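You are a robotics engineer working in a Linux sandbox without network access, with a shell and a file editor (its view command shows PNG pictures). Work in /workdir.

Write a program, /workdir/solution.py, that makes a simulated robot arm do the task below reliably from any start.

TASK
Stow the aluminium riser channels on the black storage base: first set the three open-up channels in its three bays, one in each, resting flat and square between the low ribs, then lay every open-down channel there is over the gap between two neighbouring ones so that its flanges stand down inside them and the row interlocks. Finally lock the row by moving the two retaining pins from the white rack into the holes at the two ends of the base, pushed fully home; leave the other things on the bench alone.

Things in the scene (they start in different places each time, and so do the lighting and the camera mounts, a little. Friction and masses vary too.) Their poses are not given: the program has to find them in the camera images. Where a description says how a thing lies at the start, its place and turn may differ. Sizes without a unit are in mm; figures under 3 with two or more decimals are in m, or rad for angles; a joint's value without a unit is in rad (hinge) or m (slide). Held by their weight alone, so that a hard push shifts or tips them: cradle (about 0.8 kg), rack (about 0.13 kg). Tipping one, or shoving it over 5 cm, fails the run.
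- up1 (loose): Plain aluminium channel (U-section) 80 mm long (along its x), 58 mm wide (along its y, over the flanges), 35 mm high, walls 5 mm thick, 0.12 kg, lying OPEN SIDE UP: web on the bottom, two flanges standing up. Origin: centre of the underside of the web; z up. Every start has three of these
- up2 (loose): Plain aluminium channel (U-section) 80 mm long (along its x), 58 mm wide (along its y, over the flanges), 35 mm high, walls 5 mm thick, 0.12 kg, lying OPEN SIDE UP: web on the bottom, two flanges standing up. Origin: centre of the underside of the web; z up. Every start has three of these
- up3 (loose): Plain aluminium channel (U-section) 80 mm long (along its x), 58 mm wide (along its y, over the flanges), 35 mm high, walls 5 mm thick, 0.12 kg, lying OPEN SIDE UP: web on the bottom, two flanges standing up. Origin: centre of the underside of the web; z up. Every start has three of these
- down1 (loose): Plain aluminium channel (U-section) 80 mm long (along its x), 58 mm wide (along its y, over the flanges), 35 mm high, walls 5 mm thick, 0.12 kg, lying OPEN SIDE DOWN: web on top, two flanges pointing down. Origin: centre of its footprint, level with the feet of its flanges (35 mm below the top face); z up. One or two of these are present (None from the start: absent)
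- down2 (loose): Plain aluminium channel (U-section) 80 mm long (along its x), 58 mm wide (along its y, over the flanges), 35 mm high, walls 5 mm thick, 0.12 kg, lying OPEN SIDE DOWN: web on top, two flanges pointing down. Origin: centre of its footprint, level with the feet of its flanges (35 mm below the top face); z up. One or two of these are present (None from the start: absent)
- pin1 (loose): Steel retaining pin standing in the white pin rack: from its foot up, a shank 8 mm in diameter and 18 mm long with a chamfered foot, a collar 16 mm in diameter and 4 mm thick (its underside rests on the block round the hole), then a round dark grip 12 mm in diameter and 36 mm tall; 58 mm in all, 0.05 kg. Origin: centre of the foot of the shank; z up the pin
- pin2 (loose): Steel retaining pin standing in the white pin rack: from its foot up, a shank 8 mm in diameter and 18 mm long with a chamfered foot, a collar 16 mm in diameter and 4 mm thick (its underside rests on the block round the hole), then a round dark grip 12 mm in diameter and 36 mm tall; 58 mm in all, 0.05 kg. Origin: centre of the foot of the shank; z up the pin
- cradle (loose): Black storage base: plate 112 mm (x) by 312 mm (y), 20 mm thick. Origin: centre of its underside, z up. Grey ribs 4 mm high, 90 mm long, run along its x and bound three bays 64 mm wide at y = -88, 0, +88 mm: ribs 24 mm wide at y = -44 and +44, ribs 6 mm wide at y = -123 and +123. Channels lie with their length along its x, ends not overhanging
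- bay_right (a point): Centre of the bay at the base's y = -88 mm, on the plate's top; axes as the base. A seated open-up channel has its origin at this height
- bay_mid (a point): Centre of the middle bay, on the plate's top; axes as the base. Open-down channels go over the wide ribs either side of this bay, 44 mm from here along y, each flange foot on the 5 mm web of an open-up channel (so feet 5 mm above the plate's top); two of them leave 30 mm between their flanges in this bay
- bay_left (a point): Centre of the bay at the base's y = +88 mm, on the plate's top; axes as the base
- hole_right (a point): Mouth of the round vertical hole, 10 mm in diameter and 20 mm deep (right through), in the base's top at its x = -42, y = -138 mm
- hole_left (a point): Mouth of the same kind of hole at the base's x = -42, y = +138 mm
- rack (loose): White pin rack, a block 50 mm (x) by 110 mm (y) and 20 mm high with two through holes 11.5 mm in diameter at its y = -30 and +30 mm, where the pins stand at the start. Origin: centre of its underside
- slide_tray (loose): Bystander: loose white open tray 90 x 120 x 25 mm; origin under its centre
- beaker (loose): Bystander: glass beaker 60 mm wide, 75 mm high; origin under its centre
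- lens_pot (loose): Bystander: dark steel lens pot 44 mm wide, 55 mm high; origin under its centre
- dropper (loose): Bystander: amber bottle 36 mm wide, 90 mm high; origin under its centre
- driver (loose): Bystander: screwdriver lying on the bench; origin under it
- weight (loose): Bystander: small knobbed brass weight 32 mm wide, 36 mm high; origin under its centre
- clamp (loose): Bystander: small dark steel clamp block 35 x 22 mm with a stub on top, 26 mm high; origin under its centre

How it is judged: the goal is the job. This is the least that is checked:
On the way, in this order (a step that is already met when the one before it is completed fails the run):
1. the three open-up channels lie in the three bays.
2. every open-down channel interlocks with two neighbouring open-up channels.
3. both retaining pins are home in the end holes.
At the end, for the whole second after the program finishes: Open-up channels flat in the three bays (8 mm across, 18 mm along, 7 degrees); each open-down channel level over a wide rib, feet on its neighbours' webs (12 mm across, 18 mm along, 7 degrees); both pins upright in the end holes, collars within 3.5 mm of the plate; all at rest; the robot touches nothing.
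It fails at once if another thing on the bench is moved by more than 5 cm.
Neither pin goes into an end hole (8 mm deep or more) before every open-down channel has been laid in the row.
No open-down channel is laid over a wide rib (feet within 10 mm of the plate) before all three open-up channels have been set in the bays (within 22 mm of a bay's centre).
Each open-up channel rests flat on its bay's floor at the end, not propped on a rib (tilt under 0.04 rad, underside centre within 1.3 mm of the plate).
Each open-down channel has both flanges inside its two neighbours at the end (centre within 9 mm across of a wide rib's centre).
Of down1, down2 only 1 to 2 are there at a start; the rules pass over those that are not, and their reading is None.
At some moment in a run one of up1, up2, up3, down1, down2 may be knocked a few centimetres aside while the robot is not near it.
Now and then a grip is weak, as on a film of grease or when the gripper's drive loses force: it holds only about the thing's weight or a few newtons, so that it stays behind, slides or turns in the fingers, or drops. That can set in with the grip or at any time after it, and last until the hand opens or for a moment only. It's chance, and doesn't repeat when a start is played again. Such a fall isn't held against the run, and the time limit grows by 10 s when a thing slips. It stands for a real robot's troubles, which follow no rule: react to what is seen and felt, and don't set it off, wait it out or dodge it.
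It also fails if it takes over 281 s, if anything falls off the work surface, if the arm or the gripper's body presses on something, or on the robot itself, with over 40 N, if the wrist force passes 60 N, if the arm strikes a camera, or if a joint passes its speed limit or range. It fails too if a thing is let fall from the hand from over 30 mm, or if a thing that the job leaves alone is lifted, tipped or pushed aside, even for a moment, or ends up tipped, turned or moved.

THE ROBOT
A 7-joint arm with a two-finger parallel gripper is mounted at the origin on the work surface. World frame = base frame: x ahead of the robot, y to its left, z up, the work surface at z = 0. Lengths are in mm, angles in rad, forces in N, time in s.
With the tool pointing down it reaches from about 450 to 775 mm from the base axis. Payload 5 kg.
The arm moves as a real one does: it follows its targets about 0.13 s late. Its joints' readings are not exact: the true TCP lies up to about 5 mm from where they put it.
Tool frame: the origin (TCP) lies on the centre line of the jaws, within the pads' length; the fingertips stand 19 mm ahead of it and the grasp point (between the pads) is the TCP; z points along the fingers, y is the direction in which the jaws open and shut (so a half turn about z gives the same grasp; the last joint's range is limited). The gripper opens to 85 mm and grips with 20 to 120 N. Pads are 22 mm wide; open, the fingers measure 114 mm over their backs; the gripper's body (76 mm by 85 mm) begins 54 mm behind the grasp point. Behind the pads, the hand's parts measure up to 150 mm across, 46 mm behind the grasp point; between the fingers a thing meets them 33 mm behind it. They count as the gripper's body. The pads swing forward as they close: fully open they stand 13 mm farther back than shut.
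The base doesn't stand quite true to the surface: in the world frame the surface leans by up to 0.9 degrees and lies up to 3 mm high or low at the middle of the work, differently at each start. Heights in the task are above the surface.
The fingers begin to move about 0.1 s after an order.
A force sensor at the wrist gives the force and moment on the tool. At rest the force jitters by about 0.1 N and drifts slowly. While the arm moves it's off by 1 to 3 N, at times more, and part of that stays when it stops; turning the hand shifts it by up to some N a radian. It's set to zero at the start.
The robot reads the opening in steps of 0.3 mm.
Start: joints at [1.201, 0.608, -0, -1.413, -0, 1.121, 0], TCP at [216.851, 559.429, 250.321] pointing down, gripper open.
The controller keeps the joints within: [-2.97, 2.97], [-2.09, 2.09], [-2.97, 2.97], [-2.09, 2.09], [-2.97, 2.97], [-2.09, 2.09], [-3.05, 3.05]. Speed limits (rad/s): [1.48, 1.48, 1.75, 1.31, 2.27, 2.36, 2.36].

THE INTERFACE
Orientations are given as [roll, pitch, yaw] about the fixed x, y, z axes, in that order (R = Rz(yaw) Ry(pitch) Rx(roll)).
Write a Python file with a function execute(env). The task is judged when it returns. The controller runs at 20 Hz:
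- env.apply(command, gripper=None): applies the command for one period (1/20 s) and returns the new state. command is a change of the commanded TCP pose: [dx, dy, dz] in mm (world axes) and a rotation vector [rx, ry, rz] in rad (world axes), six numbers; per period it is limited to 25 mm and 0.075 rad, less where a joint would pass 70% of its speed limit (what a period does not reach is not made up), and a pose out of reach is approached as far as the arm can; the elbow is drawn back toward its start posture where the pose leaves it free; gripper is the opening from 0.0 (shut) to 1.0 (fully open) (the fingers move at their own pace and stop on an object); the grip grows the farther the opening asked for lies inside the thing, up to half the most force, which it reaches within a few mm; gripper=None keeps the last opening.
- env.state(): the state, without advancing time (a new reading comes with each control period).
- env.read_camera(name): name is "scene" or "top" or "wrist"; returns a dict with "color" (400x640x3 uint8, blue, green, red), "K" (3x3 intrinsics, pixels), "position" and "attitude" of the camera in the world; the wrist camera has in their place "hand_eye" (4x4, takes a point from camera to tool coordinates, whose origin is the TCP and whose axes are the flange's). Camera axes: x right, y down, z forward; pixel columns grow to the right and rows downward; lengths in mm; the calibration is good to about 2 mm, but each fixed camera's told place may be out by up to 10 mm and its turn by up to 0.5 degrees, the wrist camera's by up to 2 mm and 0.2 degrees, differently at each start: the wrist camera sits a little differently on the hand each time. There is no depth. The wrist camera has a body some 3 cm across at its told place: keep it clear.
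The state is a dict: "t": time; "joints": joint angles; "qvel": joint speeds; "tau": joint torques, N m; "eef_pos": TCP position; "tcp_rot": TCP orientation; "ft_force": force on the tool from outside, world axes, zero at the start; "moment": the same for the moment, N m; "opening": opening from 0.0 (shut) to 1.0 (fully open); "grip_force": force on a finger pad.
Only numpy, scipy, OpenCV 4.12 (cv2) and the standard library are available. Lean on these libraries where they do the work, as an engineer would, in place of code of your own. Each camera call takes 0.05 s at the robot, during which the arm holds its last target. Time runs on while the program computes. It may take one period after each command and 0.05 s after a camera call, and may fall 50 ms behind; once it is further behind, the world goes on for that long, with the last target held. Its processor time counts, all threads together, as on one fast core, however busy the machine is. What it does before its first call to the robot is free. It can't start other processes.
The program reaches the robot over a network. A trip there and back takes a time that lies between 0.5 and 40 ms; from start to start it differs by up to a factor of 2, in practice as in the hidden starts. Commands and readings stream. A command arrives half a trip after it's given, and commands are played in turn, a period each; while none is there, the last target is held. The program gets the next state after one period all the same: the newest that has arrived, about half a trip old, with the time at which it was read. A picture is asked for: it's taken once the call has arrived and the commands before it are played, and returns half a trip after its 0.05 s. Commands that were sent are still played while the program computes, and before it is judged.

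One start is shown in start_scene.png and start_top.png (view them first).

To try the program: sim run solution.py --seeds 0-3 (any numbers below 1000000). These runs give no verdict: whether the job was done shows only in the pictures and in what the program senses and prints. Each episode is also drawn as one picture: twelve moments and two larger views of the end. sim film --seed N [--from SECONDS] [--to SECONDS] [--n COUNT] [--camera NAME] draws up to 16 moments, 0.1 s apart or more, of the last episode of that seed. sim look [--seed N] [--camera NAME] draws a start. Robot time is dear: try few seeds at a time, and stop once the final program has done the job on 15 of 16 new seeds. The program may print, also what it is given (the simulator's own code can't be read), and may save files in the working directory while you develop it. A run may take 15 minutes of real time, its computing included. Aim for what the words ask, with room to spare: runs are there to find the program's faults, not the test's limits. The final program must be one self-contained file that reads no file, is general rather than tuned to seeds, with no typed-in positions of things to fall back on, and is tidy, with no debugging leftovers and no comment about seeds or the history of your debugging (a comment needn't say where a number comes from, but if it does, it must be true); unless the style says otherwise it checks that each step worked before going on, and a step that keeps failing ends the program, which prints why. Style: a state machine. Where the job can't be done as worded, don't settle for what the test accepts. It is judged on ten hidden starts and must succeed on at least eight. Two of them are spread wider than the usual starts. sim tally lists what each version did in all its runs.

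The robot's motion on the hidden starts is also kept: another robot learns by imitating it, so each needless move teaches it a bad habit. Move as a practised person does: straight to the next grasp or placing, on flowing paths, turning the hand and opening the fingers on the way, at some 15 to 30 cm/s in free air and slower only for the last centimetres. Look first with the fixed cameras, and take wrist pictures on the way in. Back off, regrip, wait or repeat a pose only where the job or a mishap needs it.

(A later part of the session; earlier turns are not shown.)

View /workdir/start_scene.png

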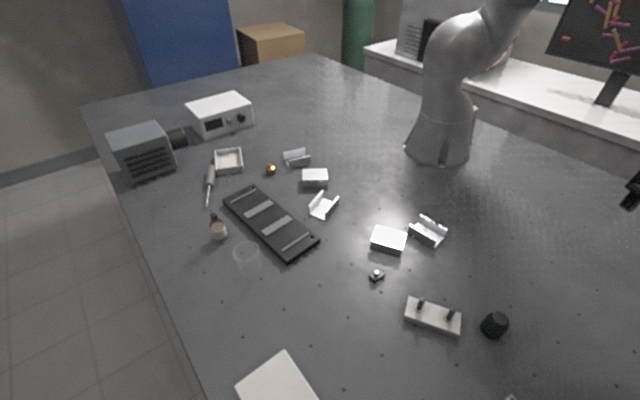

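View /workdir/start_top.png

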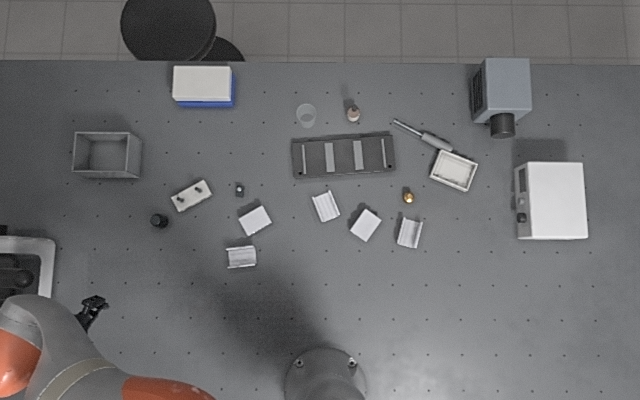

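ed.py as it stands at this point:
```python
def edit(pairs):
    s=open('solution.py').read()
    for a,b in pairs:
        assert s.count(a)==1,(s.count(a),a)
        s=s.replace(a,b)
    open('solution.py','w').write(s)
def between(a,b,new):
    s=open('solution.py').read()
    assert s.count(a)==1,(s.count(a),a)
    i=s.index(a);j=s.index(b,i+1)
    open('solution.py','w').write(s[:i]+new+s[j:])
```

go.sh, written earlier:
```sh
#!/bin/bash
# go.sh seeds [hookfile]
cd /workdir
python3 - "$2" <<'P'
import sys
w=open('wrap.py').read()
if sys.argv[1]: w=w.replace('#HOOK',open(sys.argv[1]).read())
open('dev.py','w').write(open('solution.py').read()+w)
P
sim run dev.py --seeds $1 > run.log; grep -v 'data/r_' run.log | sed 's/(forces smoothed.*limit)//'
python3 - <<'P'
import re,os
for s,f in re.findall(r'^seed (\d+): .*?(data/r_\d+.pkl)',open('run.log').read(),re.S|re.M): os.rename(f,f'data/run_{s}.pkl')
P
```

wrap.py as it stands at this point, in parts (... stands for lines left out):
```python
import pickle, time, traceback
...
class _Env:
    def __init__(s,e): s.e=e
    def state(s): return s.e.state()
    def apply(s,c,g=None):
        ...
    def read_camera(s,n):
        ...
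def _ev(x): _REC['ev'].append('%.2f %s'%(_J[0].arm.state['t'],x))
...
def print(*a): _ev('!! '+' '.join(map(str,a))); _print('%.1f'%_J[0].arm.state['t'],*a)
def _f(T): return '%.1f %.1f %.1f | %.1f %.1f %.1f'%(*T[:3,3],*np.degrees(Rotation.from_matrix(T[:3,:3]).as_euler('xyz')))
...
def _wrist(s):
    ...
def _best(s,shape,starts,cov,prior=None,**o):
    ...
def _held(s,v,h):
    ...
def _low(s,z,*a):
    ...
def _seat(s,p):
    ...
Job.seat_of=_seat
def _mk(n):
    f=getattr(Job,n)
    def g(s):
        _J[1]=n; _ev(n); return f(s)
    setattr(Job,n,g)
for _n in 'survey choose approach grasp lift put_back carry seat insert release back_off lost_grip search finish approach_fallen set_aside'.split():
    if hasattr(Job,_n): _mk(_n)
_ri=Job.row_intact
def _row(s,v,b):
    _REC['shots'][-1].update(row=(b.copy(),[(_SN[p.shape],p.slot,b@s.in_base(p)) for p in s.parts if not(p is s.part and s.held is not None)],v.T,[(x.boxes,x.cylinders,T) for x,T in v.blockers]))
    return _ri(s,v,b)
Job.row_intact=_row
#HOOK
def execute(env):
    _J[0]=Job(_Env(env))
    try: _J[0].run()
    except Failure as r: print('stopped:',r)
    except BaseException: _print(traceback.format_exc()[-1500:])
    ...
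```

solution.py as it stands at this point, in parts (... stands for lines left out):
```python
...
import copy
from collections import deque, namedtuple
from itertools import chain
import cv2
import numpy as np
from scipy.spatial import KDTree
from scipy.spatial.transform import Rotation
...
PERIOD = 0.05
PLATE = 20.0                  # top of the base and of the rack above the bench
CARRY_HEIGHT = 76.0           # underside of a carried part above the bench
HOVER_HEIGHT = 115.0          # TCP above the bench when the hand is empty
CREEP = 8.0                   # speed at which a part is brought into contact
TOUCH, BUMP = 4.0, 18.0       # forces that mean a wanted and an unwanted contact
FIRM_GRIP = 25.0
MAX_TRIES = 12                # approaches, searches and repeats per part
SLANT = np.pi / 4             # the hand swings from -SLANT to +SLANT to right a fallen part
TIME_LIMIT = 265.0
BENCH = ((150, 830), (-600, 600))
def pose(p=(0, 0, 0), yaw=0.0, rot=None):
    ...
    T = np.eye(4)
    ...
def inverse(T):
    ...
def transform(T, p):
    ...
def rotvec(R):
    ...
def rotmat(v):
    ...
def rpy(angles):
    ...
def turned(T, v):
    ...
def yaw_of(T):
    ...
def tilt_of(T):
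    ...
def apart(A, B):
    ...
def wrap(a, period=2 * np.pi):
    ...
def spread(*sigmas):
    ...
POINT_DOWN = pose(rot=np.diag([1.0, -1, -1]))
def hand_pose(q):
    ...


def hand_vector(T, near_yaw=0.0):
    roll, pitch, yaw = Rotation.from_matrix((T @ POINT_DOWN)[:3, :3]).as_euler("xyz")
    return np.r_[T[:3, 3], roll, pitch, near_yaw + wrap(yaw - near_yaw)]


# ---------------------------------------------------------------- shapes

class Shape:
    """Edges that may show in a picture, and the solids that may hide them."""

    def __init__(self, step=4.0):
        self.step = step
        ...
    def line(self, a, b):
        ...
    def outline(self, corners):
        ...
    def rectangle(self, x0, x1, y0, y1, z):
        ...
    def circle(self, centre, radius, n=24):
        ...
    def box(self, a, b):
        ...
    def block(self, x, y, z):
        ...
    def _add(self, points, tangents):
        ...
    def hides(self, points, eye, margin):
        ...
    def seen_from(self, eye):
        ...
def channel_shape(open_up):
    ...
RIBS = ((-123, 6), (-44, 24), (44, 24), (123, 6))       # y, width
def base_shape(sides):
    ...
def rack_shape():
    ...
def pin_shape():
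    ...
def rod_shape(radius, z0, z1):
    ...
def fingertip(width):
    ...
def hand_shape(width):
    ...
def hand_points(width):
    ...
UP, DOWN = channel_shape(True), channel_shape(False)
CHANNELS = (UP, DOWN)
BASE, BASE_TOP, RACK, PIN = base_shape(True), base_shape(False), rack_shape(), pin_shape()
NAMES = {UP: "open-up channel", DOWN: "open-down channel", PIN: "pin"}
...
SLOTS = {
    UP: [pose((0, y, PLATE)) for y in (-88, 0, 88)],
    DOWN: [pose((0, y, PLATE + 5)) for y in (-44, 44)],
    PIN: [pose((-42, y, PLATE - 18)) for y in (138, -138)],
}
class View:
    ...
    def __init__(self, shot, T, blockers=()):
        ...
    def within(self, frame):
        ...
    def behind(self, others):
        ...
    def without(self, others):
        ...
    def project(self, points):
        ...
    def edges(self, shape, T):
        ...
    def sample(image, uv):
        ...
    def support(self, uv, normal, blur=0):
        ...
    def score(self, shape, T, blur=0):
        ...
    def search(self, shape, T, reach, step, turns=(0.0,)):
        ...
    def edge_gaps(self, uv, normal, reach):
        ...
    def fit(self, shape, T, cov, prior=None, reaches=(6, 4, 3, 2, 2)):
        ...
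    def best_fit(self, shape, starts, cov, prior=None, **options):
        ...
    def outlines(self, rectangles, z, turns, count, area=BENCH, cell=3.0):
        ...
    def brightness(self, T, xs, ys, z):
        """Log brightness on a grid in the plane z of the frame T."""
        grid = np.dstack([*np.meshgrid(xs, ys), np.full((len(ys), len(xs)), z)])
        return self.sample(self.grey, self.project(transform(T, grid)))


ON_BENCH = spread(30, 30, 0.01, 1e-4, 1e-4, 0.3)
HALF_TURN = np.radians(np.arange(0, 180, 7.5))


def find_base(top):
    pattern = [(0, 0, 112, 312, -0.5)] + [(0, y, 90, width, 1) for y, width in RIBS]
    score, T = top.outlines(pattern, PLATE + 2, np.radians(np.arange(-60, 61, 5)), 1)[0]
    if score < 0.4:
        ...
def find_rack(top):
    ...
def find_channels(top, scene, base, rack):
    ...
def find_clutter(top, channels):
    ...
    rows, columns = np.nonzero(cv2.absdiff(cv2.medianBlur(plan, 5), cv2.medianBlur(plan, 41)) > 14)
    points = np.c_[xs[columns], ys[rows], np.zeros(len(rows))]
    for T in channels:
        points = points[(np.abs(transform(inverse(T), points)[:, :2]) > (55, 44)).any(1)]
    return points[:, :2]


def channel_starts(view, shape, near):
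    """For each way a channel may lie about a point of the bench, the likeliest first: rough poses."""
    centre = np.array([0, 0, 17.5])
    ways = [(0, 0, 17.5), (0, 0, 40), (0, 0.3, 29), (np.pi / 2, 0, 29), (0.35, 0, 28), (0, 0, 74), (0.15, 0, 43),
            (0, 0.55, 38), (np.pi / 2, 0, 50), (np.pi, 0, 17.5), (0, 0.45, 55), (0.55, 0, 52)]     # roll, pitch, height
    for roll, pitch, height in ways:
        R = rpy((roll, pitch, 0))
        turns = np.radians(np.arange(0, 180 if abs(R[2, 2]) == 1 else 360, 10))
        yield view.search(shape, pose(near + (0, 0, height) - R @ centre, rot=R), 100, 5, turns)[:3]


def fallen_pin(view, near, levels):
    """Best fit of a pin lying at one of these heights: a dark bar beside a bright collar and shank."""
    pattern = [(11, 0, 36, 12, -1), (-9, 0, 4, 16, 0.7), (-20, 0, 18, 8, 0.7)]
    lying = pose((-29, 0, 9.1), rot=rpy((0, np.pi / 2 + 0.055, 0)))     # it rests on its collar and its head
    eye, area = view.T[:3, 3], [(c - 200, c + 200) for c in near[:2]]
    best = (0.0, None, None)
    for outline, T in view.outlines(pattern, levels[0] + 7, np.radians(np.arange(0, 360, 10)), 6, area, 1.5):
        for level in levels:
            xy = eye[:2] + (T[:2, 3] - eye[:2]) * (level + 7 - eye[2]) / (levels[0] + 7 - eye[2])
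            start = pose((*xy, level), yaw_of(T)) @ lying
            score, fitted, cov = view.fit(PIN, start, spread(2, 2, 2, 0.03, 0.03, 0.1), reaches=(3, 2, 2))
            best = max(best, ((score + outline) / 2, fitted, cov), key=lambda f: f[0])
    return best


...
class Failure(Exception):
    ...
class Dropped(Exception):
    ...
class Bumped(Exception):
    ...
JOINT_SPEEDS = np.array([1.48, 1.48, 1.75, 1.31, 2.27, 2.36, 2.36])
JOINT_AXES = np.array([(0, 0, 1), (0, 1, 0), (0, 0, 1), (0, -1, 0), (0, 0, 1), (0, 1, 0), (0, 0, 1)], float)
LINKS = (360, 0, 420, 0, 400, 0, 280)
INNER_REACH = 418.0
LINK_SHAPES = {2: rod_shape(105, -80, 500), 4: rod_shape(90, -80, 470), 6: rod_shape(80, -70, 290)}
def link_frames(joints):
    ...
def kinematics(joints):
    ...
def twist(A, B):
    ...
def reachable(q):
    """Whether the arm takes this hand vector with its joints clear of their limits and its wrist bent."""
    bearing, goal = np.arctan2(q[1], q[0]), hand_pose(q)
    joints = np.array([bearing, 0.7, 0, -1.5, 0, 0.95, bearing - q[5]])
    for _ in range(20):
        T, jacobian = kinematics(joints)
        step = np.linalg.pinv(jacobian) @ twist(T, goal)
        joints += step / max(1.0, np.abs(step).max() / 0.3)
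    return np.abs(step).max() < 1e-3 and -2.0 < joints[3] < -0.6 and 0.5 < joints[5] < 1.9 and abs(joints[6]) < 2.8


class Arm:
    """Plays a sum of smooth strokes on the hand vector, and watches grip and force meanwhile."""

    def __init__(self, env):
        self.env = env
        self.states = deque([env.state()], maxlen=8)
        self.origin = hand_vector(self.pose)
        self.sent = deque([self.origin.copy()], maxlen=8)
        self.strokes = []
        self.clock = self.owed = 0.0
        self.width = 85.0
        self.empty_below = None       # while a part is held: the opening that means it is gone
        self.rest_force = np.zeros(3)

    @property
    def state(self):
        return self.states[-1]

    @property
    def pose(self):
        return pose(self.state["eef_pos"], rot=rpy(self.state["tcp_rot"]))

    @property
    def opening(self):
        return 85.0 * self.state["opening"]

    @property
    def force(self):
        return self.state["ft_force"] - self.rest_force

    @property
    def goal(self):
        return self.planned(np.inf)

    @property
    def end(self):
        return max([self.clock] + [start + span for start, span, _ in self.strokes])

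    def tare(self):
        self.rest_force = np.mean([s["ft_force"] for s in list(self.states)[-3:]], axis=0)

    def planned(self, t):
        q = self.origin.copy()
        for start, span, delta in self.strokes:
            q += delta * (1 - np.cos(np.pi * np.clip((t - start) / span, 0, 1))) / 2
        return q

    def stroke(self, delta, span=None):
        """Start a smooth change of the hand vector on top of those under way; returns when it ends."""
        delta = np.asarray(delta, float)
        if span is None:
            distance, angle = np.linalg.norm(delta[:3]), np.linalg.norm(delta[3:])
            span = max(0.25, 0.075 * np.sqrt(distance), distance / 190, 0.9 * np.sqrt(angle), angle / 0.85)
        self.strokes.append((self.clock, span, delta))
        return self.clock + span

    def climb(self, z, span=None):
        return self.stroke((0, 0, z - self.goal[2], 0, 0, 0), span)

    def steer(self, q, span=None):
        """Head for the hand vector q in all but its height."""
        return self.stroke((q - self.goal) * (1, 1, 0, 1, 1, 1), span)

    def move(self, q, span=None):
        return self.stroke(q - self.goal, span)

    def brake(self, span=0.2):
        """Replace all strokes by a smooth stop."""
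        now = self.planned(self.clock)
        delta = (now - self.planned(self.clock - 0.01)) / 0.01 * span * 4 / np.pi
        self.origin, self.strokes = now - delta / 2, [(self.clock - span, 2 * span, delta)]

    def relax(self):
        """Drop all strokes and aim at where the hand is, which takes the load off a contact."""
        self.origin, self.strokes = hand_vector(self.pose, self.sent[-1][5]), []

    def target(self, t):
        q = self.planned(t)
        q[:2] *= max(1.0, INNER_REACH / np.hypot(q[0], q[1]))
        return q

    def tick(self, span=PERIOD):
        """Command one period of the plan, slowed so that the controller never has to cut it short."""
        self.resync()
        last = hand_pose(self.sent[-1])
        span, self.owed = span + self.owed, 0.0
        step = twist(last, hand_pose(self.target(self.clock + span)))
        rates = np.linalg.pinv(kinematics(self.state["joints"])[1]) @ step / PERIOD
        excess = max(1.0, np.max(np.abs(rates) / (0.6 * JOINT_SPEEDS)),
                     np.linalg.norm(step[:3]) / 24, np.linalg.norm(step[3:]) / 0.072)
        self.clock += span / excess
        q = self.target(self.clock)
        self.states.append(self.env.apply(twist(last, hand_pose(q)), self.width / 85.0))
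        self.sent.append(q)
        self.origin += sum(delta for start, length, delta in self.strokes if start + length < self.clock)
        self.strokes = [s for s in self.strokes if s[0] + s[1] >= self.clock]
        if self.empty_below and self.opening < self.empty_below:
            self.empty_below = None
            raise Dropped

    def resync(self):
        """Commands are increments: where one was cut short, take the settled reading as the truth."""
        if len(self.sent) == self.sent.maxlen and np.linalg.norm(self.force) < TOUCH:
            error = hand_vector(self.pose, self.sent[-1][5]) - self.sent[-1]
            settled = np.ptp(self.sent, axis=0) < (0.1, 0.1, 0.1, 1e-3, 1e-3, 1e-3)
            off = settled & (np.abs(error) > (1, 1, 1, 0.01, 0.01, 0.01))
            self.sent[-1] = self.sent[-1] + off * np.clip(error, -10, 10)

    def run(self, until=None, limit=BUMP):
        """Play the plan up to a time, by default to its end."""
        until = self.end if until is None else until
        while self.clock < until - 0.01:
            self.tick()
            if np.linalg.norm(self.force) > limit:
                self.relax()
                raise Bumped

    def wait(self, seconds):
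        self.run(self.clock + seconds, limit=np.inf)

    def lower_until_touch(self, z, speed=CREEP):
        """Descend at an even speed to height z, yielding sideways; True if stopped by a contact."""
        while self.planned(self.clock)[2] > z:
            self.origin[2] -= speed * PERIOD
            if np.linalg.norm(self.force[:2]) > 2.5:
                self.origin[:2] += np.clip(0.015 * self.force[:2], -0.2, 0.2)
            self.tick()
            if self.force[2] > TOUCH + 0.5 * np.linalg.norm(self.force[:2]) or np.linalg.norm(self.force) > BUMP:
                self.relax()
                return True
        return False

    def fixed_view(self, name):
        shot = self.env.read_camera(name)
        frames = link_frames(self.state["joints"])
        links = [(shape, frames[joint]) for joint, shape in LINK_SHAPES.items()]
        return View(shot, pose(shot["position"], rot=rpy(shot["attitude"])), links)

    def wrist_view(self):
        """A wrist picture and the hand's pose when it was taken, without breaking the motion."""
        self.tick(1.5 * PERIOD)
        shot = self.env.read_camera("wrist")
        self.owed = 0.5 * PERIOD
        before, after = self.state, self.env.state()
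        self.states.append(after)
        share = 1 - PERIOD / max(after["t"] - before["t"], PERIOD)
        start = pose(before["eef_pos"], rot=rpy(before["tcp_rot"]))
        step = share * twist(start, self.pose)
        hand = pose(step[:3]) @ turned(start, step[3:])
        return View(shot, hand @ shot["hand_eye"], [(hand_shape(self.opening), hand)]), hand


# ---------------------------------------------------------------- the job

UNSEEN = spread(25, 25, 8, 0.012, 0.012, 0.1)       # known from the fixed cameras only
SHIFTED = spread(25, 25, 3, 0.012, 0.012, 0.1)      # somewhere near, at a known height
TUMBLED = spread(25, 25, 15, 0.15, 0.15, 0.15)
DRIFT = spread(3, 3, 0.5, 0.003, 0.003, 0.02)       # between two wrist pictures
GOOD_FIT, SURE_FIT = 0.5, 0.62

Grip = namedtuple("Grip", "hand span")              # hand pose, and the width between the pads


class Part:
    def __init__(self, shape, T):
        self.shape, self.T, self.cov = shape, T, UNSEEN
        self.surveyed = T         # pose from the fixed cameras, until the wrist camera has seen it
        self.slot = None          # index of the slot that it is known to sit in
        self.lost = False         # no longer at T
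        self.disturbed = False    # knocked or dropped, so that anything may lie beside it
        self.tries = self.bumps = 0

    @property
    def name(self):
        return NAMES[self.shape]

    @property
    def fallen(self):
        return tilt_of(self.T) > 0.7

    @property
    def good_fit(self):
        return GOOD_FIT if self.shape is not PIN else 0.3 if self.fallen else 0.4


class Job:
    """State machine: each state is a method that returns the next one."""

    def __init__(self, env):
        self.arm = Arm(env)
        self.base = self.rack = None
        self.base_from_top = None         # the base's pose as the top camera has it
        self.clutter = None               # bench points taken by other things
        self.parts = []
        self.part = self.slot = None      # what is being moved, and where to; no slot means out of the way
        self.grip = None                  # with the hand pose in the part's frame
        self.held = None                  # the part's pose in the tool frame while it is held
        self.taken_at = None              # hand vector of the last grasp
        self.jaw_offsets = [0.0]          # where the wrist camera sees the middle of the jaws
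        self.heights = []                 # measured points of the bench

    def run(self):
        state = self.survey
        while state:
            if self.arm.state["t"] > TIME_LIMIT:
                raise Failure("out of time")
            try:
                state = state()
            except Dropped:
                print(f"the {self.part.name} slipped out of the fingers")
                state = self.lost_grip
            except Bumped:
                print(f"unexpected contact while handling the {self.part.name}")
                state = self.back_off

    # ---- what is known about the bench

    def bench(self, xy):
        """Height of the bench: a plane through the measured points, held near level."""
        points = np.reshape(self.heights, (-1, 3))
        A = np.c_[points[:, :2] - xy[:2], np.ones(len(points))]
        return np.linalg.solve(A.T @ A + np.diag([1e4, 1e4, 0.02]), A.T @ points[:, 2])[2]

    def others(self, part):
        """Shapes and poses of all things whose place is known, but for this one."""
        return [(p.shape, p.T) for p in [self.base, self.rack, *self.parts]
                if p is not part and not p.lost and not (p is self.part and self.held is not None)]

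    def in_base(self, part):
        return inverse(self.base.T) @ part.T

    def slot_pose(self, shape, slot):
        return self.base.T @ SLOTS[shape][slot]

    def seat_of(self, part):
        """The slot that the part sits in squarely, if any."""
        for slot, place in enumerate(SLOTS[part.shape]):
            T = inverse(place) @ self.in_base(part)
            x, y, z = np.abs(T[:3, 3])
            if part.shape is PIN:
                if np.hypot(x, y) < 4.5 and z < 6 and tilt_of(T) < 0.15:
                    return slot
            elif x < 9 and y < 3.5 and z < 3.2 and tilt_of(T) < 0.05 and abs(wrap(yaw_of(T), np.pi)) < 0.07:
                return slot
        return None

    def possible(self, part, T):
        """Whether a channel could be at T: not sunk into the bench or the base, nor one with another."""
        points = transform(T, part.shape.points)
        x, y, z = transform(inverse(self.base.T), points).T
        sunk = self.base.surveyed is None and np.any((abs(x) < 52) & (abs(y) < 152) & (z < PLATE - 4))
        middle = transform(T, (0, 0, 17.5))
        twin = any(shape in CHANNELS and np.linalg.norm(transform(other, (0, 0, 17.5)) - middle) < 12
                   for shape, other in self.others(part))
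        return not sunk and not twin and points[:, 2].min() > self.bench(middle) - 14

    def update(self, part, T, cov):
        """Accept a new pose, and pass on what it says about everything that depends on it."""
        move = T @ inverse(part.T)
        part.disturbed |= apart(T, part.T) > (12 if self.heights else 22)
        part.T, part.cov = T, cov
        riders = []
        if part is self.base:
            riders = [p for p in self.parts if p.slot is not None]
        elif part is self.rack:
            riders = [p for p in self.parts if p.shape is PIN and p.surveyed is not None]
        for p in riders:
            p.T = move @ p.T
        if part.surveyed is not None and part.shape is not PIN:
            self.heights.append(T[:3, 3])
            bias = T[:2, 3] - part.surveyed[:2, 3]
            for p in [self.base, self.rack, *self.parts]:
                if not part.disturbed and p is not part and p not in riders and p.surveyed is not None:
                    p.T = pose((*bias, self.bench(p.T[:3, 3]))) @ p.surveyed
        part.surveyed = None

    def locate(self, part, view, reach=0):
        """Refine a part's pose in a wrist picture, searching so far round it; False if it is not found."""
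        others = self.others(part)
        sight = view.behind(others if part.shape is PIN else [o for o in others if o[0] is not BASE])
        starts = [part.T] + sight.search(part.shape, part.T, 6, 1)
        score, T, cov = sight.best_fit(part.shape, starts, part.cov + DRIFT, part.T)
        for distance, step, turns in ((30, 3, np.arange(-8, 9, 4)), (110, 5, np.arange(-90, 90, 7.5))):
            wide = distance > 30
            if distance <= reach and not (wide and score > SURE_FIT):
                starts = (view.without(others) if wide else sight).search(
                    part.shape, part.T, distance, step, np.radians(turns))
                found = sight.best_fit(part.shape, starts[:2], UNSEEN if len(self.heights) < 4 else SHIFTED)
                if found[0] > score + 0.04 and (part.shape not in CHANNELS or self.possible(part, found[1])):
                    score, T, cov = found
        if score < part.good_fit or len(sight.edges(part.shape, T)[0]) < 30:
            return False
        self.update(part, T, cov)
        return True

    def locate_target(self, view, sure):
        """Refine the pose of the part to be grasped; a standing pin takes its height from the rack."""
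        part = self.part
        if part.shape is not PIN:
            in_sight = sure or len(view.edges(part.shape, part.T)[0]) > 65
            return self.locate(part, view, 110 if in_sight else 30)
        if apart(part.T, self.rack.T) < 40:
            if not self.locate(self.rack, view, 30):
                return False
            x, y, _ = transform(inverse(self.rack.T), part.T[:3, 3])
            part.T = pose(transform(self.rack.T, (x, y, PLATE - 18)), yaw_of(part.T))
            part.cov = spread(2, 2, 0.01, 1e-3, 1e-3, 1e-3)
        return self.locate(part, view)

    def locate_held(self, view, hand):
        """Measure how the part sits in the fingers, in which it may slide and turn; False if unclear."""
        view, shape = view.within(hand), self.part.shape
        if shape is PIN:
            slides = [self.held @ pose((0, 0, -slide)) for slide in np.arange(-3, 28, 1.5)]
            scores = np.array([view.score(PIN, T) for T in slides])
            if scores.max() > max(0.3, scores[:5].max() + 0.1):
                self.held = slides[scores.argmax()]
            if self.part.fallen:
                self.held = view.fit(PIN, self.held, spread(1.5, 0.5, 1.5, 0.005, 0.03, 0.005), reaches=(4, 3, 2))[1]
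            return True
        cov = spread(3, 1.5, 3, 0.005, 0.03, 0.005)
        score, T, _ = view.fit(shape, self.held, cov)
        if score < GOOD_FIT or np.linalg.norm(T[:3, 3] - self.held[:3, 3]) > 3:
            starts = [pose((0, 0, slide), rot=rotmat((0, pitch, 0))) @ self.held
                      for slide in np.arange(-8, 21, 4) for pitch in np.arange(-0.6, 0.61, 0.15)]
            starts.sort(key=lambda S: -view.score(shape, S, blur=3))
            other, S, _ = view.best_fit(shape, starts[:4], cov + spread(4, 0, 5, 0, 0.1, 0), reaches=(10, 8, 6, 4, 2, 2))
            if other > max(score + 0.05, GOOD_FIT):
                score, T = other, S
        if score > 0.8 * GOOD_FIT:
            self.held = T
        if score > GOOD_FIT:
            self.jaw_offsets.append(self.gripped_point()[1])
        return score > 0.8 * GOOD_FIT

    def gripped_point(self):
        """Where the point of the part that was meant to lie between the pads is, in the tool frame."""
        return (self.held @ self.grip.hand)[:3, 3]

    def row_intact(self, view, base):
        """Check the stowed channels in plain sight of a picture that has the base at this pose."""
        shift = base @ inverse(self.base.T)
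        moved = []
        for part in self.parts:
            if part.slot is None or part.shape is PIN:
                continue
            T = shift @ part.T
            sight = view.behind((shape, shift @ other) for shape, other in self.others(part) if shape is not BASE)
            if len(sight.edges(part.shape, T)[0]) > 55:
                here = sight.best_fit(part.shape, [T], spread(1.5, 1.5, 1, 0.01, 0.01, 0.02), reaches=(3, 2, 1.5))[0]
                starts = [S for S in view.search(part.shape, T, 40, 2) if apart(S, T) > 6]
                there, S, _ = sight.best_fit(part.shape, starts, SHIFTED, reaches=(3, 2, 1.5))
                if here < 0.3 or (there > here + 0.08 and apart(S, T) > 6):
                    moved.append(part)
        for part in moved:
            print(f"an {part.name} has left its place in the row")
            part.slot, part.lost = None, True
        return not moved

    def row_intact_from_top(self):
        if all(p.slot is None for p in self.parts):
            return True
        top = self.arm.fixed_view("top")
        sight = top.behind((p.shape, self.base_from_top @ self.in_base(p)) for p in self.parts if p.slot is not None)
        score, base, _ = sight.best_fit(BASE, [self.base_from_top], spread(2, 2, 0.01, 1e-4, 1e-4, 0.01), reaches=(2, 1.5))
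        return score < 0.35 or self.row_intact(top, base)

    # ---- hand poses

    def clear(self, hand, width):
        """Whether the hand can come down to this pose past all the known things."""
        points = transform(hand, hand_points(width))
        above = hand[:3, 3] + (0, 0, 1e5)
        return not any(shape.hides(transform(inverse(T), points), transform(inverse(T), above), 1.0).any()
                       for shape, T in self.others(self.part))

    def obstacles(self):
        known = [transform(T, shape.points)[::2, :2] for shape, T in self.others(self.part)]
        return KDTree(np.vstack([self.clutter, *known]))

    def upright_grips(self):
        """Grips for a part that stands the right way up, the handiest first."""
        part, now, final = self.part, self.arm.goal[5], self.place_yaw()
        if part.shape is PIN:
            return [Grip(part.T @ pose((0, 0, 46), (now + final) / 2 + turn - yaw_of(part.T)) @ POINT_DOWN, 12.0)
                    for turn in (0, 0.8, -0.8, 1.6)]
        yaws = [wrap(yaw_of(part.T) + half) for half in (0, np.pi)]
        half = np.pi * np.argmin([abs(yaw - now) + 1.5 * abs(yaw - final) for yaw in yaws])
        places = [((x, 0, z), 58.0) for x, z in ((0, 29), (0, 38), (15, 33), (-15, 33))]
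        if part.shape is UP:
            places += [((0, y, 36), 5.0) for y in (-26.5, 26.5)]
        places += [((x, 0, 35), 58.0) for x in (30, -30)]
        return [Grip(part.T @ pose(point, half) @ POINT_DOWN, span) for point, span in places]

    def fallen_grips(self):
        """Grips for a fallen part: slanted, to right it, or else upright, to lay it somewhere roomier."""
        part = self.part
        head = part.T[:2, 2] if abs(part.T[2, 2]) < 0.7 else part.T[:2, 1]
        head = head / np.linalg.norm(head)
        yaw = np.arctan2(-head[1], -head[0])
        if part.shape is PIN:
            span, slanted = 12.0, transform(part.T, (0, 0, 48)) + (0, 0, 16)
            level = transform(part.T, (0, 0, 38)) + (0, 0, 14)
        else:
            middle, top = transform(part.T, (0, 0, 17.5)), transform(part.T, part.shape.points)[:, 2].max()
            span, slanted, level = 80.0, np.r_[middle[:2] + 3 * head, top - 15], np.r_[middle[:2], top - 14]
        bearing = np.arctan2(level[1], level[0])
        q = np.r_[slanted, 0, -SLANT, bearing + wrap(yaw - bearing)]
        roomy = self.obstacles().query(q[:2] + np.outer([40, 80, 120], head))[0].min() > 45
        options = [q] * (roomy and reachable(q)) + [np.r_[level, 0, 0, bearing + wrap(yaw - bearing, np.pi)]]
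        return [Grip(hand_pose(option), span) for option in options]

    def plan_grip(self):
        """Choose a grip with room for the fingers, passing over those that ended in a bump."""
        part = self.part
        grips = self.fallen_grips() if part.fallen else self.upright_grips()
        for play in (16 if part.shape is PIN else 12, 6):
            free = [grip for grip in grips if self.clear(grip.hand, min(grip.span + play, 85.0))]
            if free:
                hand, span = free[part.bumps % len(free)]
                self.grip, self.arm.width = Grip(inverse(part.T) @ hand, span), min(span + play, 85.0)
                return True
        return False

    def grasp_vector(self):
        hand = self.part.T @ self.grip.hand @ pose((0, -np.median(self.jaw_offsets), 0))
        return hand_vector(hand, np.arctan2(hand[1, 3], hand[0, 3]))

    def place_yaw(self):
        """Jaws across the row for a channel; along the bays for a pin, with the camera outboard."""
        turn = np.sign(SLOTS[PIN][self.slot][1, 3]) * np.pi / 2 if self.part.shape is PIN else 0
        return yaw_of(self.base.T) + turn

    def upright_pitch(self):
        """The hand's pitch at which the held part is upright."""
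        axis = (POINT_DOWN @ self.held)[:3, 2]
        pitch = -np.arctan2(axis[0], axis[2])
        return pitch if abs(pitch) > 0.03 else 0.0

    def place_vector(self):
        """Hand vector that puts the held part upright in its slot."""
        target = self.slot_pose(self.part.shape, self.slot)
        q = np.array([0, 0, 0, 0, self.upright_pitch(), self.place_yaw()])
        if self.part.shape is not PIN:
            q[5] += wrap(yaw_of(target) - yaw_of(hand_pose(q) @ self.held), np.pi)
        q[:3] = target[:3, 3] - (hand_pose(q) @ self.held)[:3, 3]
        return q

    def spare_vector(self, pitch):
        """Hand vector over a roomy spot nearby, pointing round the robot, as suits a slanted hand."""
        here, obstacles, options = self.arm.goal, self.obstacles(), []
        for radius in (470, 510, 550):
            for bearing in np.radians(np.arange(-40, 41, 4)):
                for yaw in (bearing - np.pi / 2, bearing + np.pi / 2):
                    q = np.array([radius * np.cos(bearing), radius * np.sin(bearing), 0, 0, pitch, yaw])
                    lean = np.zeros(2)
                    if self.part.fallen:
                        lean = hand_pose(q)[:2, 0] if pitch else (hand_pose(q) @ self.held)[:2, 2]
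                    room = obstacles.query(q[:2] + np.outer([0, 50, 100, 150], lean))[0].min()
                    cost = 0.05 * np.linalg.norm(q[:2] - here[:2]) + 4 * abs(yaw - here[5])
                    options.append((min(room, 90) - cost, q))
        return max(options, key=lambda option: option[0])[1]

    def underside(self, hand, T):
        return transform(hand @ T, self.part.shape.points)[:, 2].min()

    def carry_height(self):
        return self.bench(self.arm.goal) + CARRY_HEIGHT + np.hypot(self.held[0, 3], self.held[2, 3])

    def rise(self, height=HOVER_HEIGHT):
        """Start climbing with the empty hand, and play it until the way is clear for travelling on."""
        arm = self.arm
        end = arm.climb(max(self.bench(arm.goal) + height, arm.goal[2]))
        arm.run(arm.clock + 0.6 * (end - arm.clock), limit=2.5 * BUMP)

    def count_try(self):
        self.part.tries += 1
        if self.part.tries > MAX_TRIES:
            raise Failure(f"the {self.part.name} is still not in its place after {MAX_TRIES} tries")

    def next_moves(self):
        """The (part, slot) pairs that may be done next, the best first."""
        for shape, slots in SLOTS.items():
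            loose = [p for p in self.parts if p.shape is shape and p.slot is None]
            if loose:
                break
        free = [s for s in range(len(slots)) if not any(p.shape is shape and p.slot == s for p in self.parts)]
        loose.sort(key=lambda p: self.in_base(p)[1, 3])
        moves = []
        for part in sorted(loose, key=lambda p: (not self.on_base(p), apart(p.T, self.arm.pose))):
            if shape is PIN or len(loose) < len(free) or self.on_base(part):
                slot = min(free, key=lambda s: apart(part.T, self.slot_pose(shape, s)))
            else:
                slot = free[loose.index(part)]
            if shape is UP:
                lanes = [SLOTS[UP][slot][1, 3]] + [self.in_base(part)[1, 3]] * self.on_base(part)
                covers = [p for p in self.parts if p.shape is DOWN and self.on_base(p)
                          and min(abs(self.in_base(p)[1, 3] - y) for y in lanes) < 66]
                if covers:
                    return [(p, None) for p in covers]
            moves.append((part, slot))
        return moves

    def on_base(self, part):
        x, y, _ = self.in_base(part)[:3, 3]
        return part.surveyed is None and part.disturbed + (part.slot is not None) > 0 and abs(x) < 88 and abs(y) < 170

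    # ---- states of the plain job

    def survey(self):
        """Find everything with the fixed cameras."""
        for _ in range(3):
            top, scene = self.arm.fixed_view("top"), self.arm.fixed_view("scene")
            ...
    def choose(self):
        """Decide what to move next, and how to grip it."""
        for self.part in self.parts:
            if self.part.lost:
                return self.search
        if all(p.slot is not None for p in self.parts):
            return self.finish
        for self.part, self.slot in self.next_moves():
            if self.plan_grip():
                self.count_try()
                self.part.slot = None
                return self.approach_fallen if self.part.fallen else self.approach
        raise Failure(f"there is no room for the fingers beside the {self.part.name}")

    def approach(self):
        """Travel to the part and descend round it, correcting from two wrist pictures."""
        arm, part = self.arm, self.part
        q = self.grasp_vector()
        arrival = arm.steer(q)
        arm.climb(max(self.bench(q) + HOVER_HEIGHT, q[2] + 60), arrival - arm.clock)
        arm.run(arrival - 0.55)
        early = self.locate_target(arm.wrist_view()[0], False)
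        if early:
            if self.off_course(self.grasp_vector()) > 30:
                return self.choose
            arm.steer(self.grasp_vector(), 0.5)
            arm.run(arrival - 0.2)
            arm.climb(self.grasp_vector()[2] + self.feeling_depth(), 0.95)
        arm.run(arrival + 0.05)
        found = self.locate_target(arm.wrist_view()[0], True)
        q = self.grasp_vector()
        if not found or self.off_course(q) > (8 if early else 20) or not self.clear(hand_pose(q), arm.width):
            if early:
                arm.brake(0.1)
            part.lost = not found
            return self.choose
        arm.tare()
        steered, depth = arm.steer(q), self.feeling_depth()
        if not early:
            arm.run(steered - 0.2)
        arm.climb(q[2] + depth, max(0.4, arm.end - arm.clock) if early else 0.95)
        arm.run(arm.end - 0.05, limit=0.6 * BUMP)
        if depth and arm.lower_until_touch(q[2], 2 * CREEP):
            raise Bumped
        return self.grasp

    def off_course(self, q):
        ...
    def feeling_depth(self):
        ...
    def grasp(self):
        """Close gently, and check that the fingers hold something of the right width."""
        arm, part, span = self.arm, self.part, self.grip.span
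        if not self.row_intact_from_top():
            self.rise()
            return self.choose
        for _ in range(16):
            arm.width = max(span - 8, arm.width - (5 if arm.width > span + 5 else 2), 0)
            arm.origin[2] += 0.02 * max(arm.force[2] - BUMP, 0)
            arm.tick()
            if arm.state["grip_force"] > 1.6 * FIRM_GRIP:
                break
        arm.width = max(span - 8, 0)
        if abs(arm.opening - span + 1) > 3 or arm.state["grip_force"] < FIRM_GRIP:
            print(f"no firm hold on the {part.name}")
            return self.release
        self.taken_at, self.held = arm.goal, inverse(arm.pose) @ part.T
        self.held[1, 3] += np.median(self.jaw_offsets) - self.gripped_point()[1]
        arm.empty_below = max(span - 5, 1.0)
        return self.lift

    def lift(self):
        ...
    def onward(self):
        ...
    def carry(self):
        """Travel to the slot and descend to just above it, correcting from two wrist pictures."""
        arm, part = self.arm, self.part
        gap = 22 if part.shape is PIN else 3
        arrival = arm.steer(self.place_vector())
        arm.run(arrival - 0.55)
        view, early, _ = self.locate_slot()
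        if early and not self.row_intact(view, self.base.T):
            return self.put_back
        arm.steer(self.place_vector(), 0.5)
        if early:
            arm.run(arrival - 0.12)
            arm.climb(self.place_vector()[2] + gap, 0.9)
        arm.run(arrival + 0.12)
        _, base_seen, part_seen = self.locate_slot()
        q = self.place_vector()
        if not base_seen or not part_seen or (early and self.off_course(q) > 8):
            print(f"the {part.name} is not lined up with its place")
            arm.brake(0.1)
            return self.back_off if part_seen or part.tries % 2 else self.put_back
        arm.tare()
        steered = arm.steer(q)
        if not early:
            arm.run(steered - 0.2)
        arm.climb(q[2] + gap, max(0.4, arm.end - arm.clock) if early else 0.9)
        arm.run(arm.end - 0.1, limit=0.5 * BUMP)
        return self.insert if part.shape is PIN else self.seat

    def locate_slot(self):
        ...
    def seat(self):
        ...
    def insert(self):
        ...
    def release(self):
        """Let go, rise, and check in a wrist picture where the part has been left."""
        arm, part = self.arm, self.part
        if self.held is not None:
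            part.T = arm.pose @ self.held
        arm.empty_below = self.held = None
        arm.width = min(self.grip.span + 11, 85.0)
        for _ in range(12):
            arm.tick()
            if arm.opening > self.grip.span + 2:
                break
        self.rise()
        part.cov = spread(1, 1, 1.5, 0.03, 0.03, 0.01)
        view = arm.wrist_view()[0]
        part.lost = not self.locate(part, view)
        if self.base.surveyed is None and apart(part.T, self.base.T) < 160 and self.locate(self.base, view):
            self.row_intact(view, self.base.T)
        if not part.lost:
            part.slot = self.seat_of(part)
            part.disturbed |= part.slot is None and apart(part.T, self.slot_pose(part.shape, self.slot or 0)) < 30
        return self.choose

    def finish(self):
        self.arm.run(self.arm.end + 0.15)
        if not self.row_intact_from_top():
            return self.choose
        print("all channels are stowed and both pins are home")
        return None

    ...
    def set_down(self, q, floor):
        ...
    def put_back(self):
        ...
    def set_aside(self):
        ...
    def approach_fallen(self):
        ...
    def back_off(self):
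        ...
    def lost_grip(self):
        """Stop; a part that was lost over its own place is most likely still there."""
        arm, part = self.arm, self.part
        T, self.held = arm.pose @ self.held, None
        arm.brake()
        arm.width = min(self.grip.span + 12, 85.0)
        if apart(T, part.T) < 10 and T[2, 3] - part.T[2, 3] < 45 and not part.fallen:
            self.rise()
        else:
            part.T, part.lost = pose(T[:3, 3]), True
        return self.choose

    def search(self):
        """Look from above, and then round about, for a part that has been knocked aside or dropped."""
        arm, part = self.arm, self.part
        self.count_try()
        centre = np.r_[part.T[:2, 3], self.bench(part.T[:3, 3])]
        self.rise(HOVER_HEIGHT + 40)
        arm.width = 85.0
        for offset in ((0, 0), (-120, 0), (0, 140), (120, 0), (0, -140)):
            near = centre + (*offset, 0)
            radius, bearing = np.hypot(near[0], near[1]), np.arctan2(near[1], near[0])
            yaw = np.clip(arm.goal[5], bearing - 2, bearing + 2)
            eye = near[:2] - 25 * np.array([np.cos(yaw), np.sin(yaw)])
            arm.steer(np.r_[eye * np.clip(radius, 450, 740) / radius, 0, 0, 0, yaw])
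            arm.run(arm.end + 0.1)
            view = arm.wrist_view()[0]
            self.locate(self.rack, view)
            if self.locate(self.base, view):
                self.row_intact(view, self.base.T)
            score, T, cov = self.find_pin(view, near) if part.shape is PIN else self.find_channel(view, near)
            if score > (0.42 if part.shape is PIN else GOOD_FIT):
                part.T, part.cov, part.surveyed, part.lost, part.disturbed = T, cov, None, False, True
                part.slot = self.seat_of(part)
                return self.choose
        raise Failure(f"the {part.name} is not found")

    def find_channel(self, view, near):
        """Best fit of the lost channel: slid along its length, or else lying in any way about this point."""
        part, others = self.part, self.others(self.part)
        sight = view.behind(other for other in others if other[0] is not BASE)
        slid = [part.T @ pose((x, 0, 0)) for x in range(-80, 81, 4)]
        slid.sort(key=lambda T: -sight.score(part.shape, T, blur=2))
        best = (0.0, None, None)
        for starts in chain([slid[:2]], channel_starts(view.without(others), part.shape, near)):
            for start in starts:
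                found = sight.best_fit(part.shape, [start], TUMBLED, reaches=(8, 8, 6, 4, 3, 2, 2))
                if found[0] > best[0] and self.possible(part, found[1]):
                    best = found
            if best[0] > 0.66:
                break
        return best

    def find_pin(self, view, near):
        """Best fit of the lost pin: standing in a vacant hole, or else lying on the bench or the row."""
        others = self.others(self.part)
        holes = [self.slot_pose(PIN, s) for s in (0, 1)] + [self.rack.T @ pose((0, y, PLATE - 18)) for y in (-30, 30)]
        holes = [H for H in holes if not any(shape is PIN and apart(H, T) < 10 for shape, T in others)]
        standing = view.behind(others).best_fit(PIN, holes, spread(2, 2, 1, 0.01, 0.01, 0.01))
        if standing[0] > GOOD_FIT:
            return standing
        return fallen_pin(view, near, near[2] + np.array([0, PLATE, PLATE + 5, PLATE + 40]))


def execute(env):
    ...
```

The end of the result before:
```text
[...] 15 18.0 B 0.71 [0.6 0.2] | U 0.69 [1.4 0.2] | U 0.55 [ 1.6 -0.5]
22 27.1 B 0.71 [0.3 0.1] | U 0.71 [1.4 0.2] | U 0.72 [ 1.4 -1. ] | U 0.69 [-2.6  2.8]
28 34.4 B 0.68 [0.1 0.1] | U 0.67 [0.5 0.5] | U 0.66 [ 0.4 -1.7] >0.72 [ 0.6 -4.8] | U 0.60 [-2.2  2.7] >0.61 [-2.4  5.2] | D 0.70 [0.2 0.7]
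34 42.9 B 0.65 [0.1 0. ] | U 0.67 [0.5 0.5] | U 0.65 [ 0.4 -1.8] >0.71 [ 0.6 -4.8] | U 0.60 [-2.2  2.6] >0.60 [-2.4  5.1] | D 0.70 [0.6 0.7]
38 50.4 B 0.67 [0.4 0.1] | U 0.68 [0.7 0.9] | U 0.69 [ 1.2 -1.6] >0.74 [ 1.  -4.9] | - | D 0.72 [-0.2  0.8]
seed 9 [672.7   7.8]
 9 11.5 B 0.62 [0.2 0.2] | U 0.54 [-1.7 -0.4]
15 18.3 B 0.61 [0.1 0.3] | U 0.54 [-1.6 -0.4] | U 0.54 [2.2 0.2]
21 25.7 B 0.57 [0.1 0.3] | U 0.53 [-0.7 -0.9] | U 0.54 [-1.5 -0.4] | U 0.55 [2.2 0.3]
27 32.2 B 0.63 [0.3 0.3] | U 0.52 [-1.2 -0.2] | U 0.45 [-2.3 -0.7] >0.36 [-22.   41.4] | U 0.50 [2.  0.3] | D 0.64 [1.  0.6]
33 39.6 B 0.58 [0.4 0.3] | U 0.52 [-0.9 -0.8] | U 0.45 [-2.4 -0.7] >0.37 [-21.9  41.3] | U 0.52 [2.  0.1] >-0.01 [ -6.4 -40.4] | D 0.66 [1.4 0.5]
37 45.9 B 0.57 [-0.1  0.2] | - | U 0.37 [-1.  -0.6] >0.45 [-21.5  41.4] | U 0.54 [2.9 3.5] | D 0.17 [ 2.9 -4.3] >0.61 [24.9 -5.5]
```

```bash
cd /workdir; python3 - <<'E'
from ed import *
between("    def row_intact(self","    # ---- hand poses",'''    def row_in_sight(self, view, base):
        """(shape, pose, view) of each stowed channel that shows well in a picture with the base at this pose."""
        shift = base @ inverse(self.base.T)
        for part in self.parts:
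            if part.slot is not None and part.shape in CHANNELS:
                sight = view.behind((shape, shift @ T) for shape, T in self.others(part) if shape is not BASE)
                if len(sight.edges(part.shape, shift @ part.T)[0]) > 55:
                    yield part.shape, shift @ part.T, sight

    def check_row(self, view):
        """Raise a doubt if a wrist picture does not show the stowed channels where they were left."""
        for shape, T, sight in self.row_in_sight(view, self.base.T):
            here = sight.best_fit(shape, [T], spread(1.5, 1.5, 1, 0.01, 0.01, 0.02), reaches=(3, 2, 2))[0]
            there, S, _ = sight.best_fit(shape, sight.search(shape, T, 40, 2), SHIFTED, reaches=(3, 2, 2))
            self.doubt_row(here < 0.35 or (there > here + 0.1 and apart(S, T) > 5))

    def check_row_from_top(self):
        """The same with the top camera, which shows only coarse shifts."""
        if any(p.slot is not None for p in self.parts):
            top = self.arm.fixed_view("top")
            for shape, T, sight in self.row_in_sight(top, self.base_from_top):
                here, there = (sight.best_fit(shape, sight.search(shape, T, reach, 1.5), ON_BENCH, reaches=(1, 1))
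                               for reach in (7.5, 45))
                self.doubt_row(here[0] < 0.22 or there[0] > here[0] + 0.17)

    def doubt_row(self, doubtful):
        if doubtful and not self.row_doubted and self.false_alarms < 2:
            print("the row looks disturbed")
            self.row_doubted = True

''')
between("    def on_base(self","    # ---- states of the plain","")
between("    def find_channel(self","    def find_pin(",'''    def inspect_row(self):
        """Look at the whole row from above, and find each of its channels anew, the upper ones first."""
        arm = self.arm
        self.rise(HOVER_HEIGHT + 35)
        arm.width = 85.0
        arm.steer(np.r_[transform(self.base.T, (-20, 0, 0)), 0, 0, yaw_of(self.base.T)])
        arm.run(arm.end + 0.05)
        view = arm.wrist_view()[0]
        if not self.locate(self.base, view, 30):
            raise Failure("the base is not found")
        row = [p for p in self.parts if p.shape in CHANNELS and (p.slot is not None or self.on_base(p))]
        for part in sorted(row, key=lambda p: p.shape is UP):
            part.slot, part.lost = None, True
            self.accept_find(part, *self.find_channel(part, view, np.r_[part.T[:2, 3], self.base.T[2, 3]]))
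        self.false_alarms += all(p.slot is not None for p in row)
        self.row_doubted = False
        return self.choose

    def accept_find(self, part, score, T, cov):
        if score > (0.42 if part.shape is PIN else GOOD_FIT):
            part.T, part.cov, part.surveyed = T, cov + spread(0, 0, 2, 0.02, 0.02, 0), None
            part.lost, part.disturbed, part.slot = False, True, self.seat_of(part)

    def find_channel(self, part, view, near):
        """Best fit of a lost channel: slid from its last pose, or else lying in any way about this point."""
        others = self.others(part)
        sight = view.behind(other for other in others if other[0] is not BASE)
        slid = [part.T @ pose((x, y, 0)) for x in range(-76, 77, 4) for y in (-8, -4, 0, 4, 8)]
        slid.sort(key=lambda T: -sight.score(part.shape, T, blur=1.5))
        groups = chain([(0.0, slid[:4])], channel_starts(view.without(others), part.shape, near))
        best = (0.0, None, None)
        for oddness, starts in groups:
            if best[0] > SURE_FIT:
                break
            cov = spread(25, 25, 8, 0.12, 0.12, 0.15) if oddness else spread(25, 25, 2.5, 0.04, 0.03, 0.1)
            for start in starts:
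                score, T, fit_cov = sight.best_fit(part.shape, [start], cov, reaches=(8, 6, 4, 3, 2, 2))
                if score - oddness > best[0] and self.possible(part, T):
                    best = (score - oddness, T, fit_cov)
        return best

''')
between("def channel_starts(","def fallen_pin(",'''def channel_starts(view, shape, near):
    """For each way in which a channel may lie about a point of the bench: how odd that is, and rough poses."""
    centre = np.array([0, 0, 17.5])
    for oddness, roll, pitch, height in WAYS_OF_LYING:
        R = rpy((roll, pitch, 0))
        turns = np.radians(np.arange(0, 180 if abs(R[2, 2]) == 1 else 360, 10))
        yield oddness, view.search(shape, pose(near + (0, 0, height) - R @ centre, rot=R), 100, 5, turns)[:3]


''')
edit([
("HALF_TURN = np","""WAYS_OF_LYING = [         # oddness, roll, pitch, height of a channel's centre above the bench
    (0, 0, 0, 17.5), (0, 0, 0, 40),                                           # on the bench, on the base
    (0.03, 0, 0.3, 29), (0.03, 0.35, 0, 28), (0.03, 0.15, 0, 43), (0.05, 0, 0.55, 38),     # on an edge or a rib
    (0.05, 0, 0, 74), (0.07, 0, 0.45, 55), (0.07, 0.55, 0, 52),               # on or against other channels
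    (0.07, np.pi / 2, 0, 29), (0.12, np.pi / 2, 0, 50), (0.12, np.pi, 0, 17.5),            # on its side, overturned
]
HALF_TURN = np"""),
("TUMBLED = spread(25, 25, 15, 0.15, 0.15, 0.15)\n",""),
("        self.jaw_offsets = [0.0]","        self.row_doubted, self.false_alarms = False, 0\n        self.jaw_offsets = [0.0]"),
("""    def slot_pose(self""",'''    def on_base(self, part):
        x, y, z = transform(self.in_base(part), (0, 0, 17.5))
        return bool(abs(x) < 95 and abs(y) < 175 and z > 25)

    def slot_pose(self'''),
("""            elif x < 9 and y < 3.5 and z < 3.2 and tilt_of(T) < 0.05 and abs(wrap(yaw_of(T), np.pi)) < 0.07:
                return slot""","""            elif x < 10 and z < 3.5 and tilt_of(T) < 0.05:
                if y + 40 * abs(wrap(yaw_of(T), np.pi)) < (4.0 if part.shape is UP else 6.0):
                    return slot"""),
("(z < PLATE - 4))","(z < PLATE - 8))"),
("""        if not self.row_intact_from_top():
            self.rise()
            return self.choose
        for _ in range(16):
            arm.width = max(span - 8, arm.width - (5 if arm.width > span + 5 else 2), 0)
            arm.origin[2] += 0.02 * max(arm.force[2] - BUMP, 0)
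""","""        if not part.disturbed:
            self.check_row_from_top()
        if self.row_doubted:
            return self.choose
        for _ in range(24):
            pace = 1 if part.disturbed else 5 if arm.width > span + 5 else 2
            arm.width = max(span - 8, arm.width - pace, 0)
            arm.origin[2] += 0.02 * max(arm.force[2] - 2 * TOUCH, 0)
"""),
("""        self.held[1, 3] += np.median""","""        self.held = pose(rot=rotmat(np.cross((self.held @ self.grip.hand)[:3, 1], (0, 1, 0)))) @ self.held
        self.held[1, 3] += np.median"""),
("""        self.taken_at, self.held = arm.goal, inverse(arm.pose) @ part.T
""","""        self.taken_at, self.held = arm.goal, inverse(arm.pose) @ part.T
        # The pads have turned the part square to them, and centred it.
"""),
("""        arm.run(arrival - 0.55)
        view, early, _ = self.locate_slot()
        if early and not self.row_intact(view, self.base.T):
            return self.put_back
""","""        if part.shape is PIN and arrival - arm.clock > 2:
            arm.run(arrival - 1.1)
            view, seen, _ = self.locate_slot()
            if seen:
                self.check_row(view)
        arm.run(arrival - 0.55)
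        view, early, _ = self.locate_slot()
        if early:
            self.check_row(view)
        if self.row_doubted:
            return self.put_back
"""),
("""self.locate(self.base, view):
            self.row_intact(view, self.base.T)
        if not part.lost:
            part.slot = self.seat_of(part)
            part.disturbed |= part.slot is None and apart(part.T, self.slot_pose(part.shape, self.slot or 0)) < 30
""","""self.locate(self.base, view):
            self.check_row(view)
        if not part.lost:
            part.slot = self.seat_of(part)
            part.disturbed = part.slot is None and self.on_base(part)
"""),
("""        if not self.row_intact_from_top():
            return self.choose
        print""","""        self.check_row_from_top()
        if self.row_doubted:
            return self.choose
        print"""),
("""        for self.part in self.parts:
            if self.part.lost:
                return self.search
""","""        if self.row_doubted:
            return self.inspect_row
        for part in self.parts:
            if part.lost:
                self.part = part
                return self.search
"""),
("""        for self.part, self.slot in self.next_moves():
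""","""        for part, slot in self.next_moves():
            self.part, self.slot = part, slot
"""),
("""                self.part.slot = None
                return self.approach_fallen if self.part.fallen else self.approach""","""                part.slot = None
                return self.approach_fallen if part.fallen else self.approach"""),
("""            if self.locate(self.base, view):
                self.row_intact(view, self.base.T)
            score, T, cov = self.find_pin(view, near) if part.shape is PIN else self.find_channel(view, near)
            if score > (0.42 if part.shape is PIN else GOOD_FIT):
                part.T, part.cov, part.surveyed, part.lost, part.disturbed = T, cov, None, False, True
                part.slot = self.seat_of(part)
                return self.choose
""","""            base_seen = self.locate(self.base, view)
            found = self.find_pin(view, near) if part.shape is PIN else self.find_channel(part, view, near)
            self.accept_find(part, *found)
            if not part.lost:
                if base_seen:
                    self.check_row(view)
                return self.choose
"""),
("""            part.T, part.lost = pose(T[:3, 3]), True""","""            part.T, part.lost = pose((*T[:2, 3], self.bench(T[:3, 3])), yaw_of(T)), True"""),
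("""        hand = self.part.T @ self.grip.hand @ pose((0, -np.median(self.jaw_offsets), 0))
        return hand_vector(hand, np.arctan2(hand[1, 3], hand[0, 3]))""","""        return squared_up(self.part.T @ self.grip.hand @ pose((0, -np.median(self.jaw_offsets), 0)))"""),
("self.clear(grip.hand, min(","self.clear(squared_up(grip.hand), min("),
("self.clear(hand_pose(q), arm.width)","self.clear(q, arm.width)"),
("""    def clear(self, hand, width):
        \"\"\"Whether the hand can come down to this pose past all the known things.\"\"\"
        points = transform(hand, hand_points(width))
        above = hand[:3, 3] + (0, 0, 1e5)""","""    def clear(self, q, width):
        \"\"\"Whether the hand can come down to this hand vector past all the known things.\"\"\"
        points = transform(hand_pose(q), hand_points(width))
        above = q[:3] + (0, 0, 1e5)"""),
("""# ---------------------------------------------------------------- shapes""",'''def squared_up(hand):
    """Hand vector for a grasp, without the slight tilts that the pads take up anyway."""
    q = hand_vector(hand, np.arctan2(hand[1, 3], hand[0, 3]))
    q[3:5] *= np.abs(q[3:5]) > (0.2, 0.07)
    return q


# ---------------------------------------------------------------- shapes'''),
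])
s=open('wrap.py').read()
s=s.replace("Job.row_intact=_row","Job.row_in_sight=_row").replace("_ri=Job.row_intact","_ri=Job.row_in_sight").replace("approach_fallen set_aside","approach_fallen set_aside inspect_row")
open('wrap.py','w').write(s)
E
time ./go.sh 7,9-11
```

```text
seed 7: ran (60.73 s, 4.72 s of it while the program computed)
  peaks : {'wrist_N': 31.12, 'joint_speed': 0.6}
  printed:
    31.9 the row looks disturbed
    59.2 all channels are stowed and both pins are home
seed 9: ran (57.78 s, 4.17 s of it while the program computed)
  peaks : {'wrist_N': 24.4, 'joint_speed': 0.6}
  printed:
    45.9 the row looks disturbed
    56.3 all channels are stowed and both pins are home
seed 10: ran (63.52 s, 3.97 s of it while the program computed)
  peaks : {'wrist_N': 28.88, 'joint_speed': 0.61}
  printed:
    23.6 the row looks disturbed
    62.0 all channels are stowed and both pins are home
seed 11: stopped at 112.31 s: the program stopped with an error, or used up its computing time (112.31 s, 7.4 s of it while the program computed)
  peaks : {'wrist_N': 34.75, 'joint_speed': 0.63}
  printed:
    Traceback (most recent call last):
      File "/workdir/dev.py", line 1526, in execute
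    OSError: [Errno 27] File too large
    17.4 the row looks disturbed
    33.0 the row looks disturbed
    56.1 the row looks disturbed
    71.8 the row looks disturbed
    112.0 all channels are stowed and both pins are home
seed 7 drawn, picture: /workdir/pics/film_39_7.png
seed 9 drawn, picture: /workdir/pics/film_39_9.png
seed 10 drawn, picture: /workdir/pics/film_39_10.png
seed 11 drawn, picture: /workdir/pics/film_39_11.png
4 run

real	2m29.829s
user	0m0.074s
sys	0m0.027s
```

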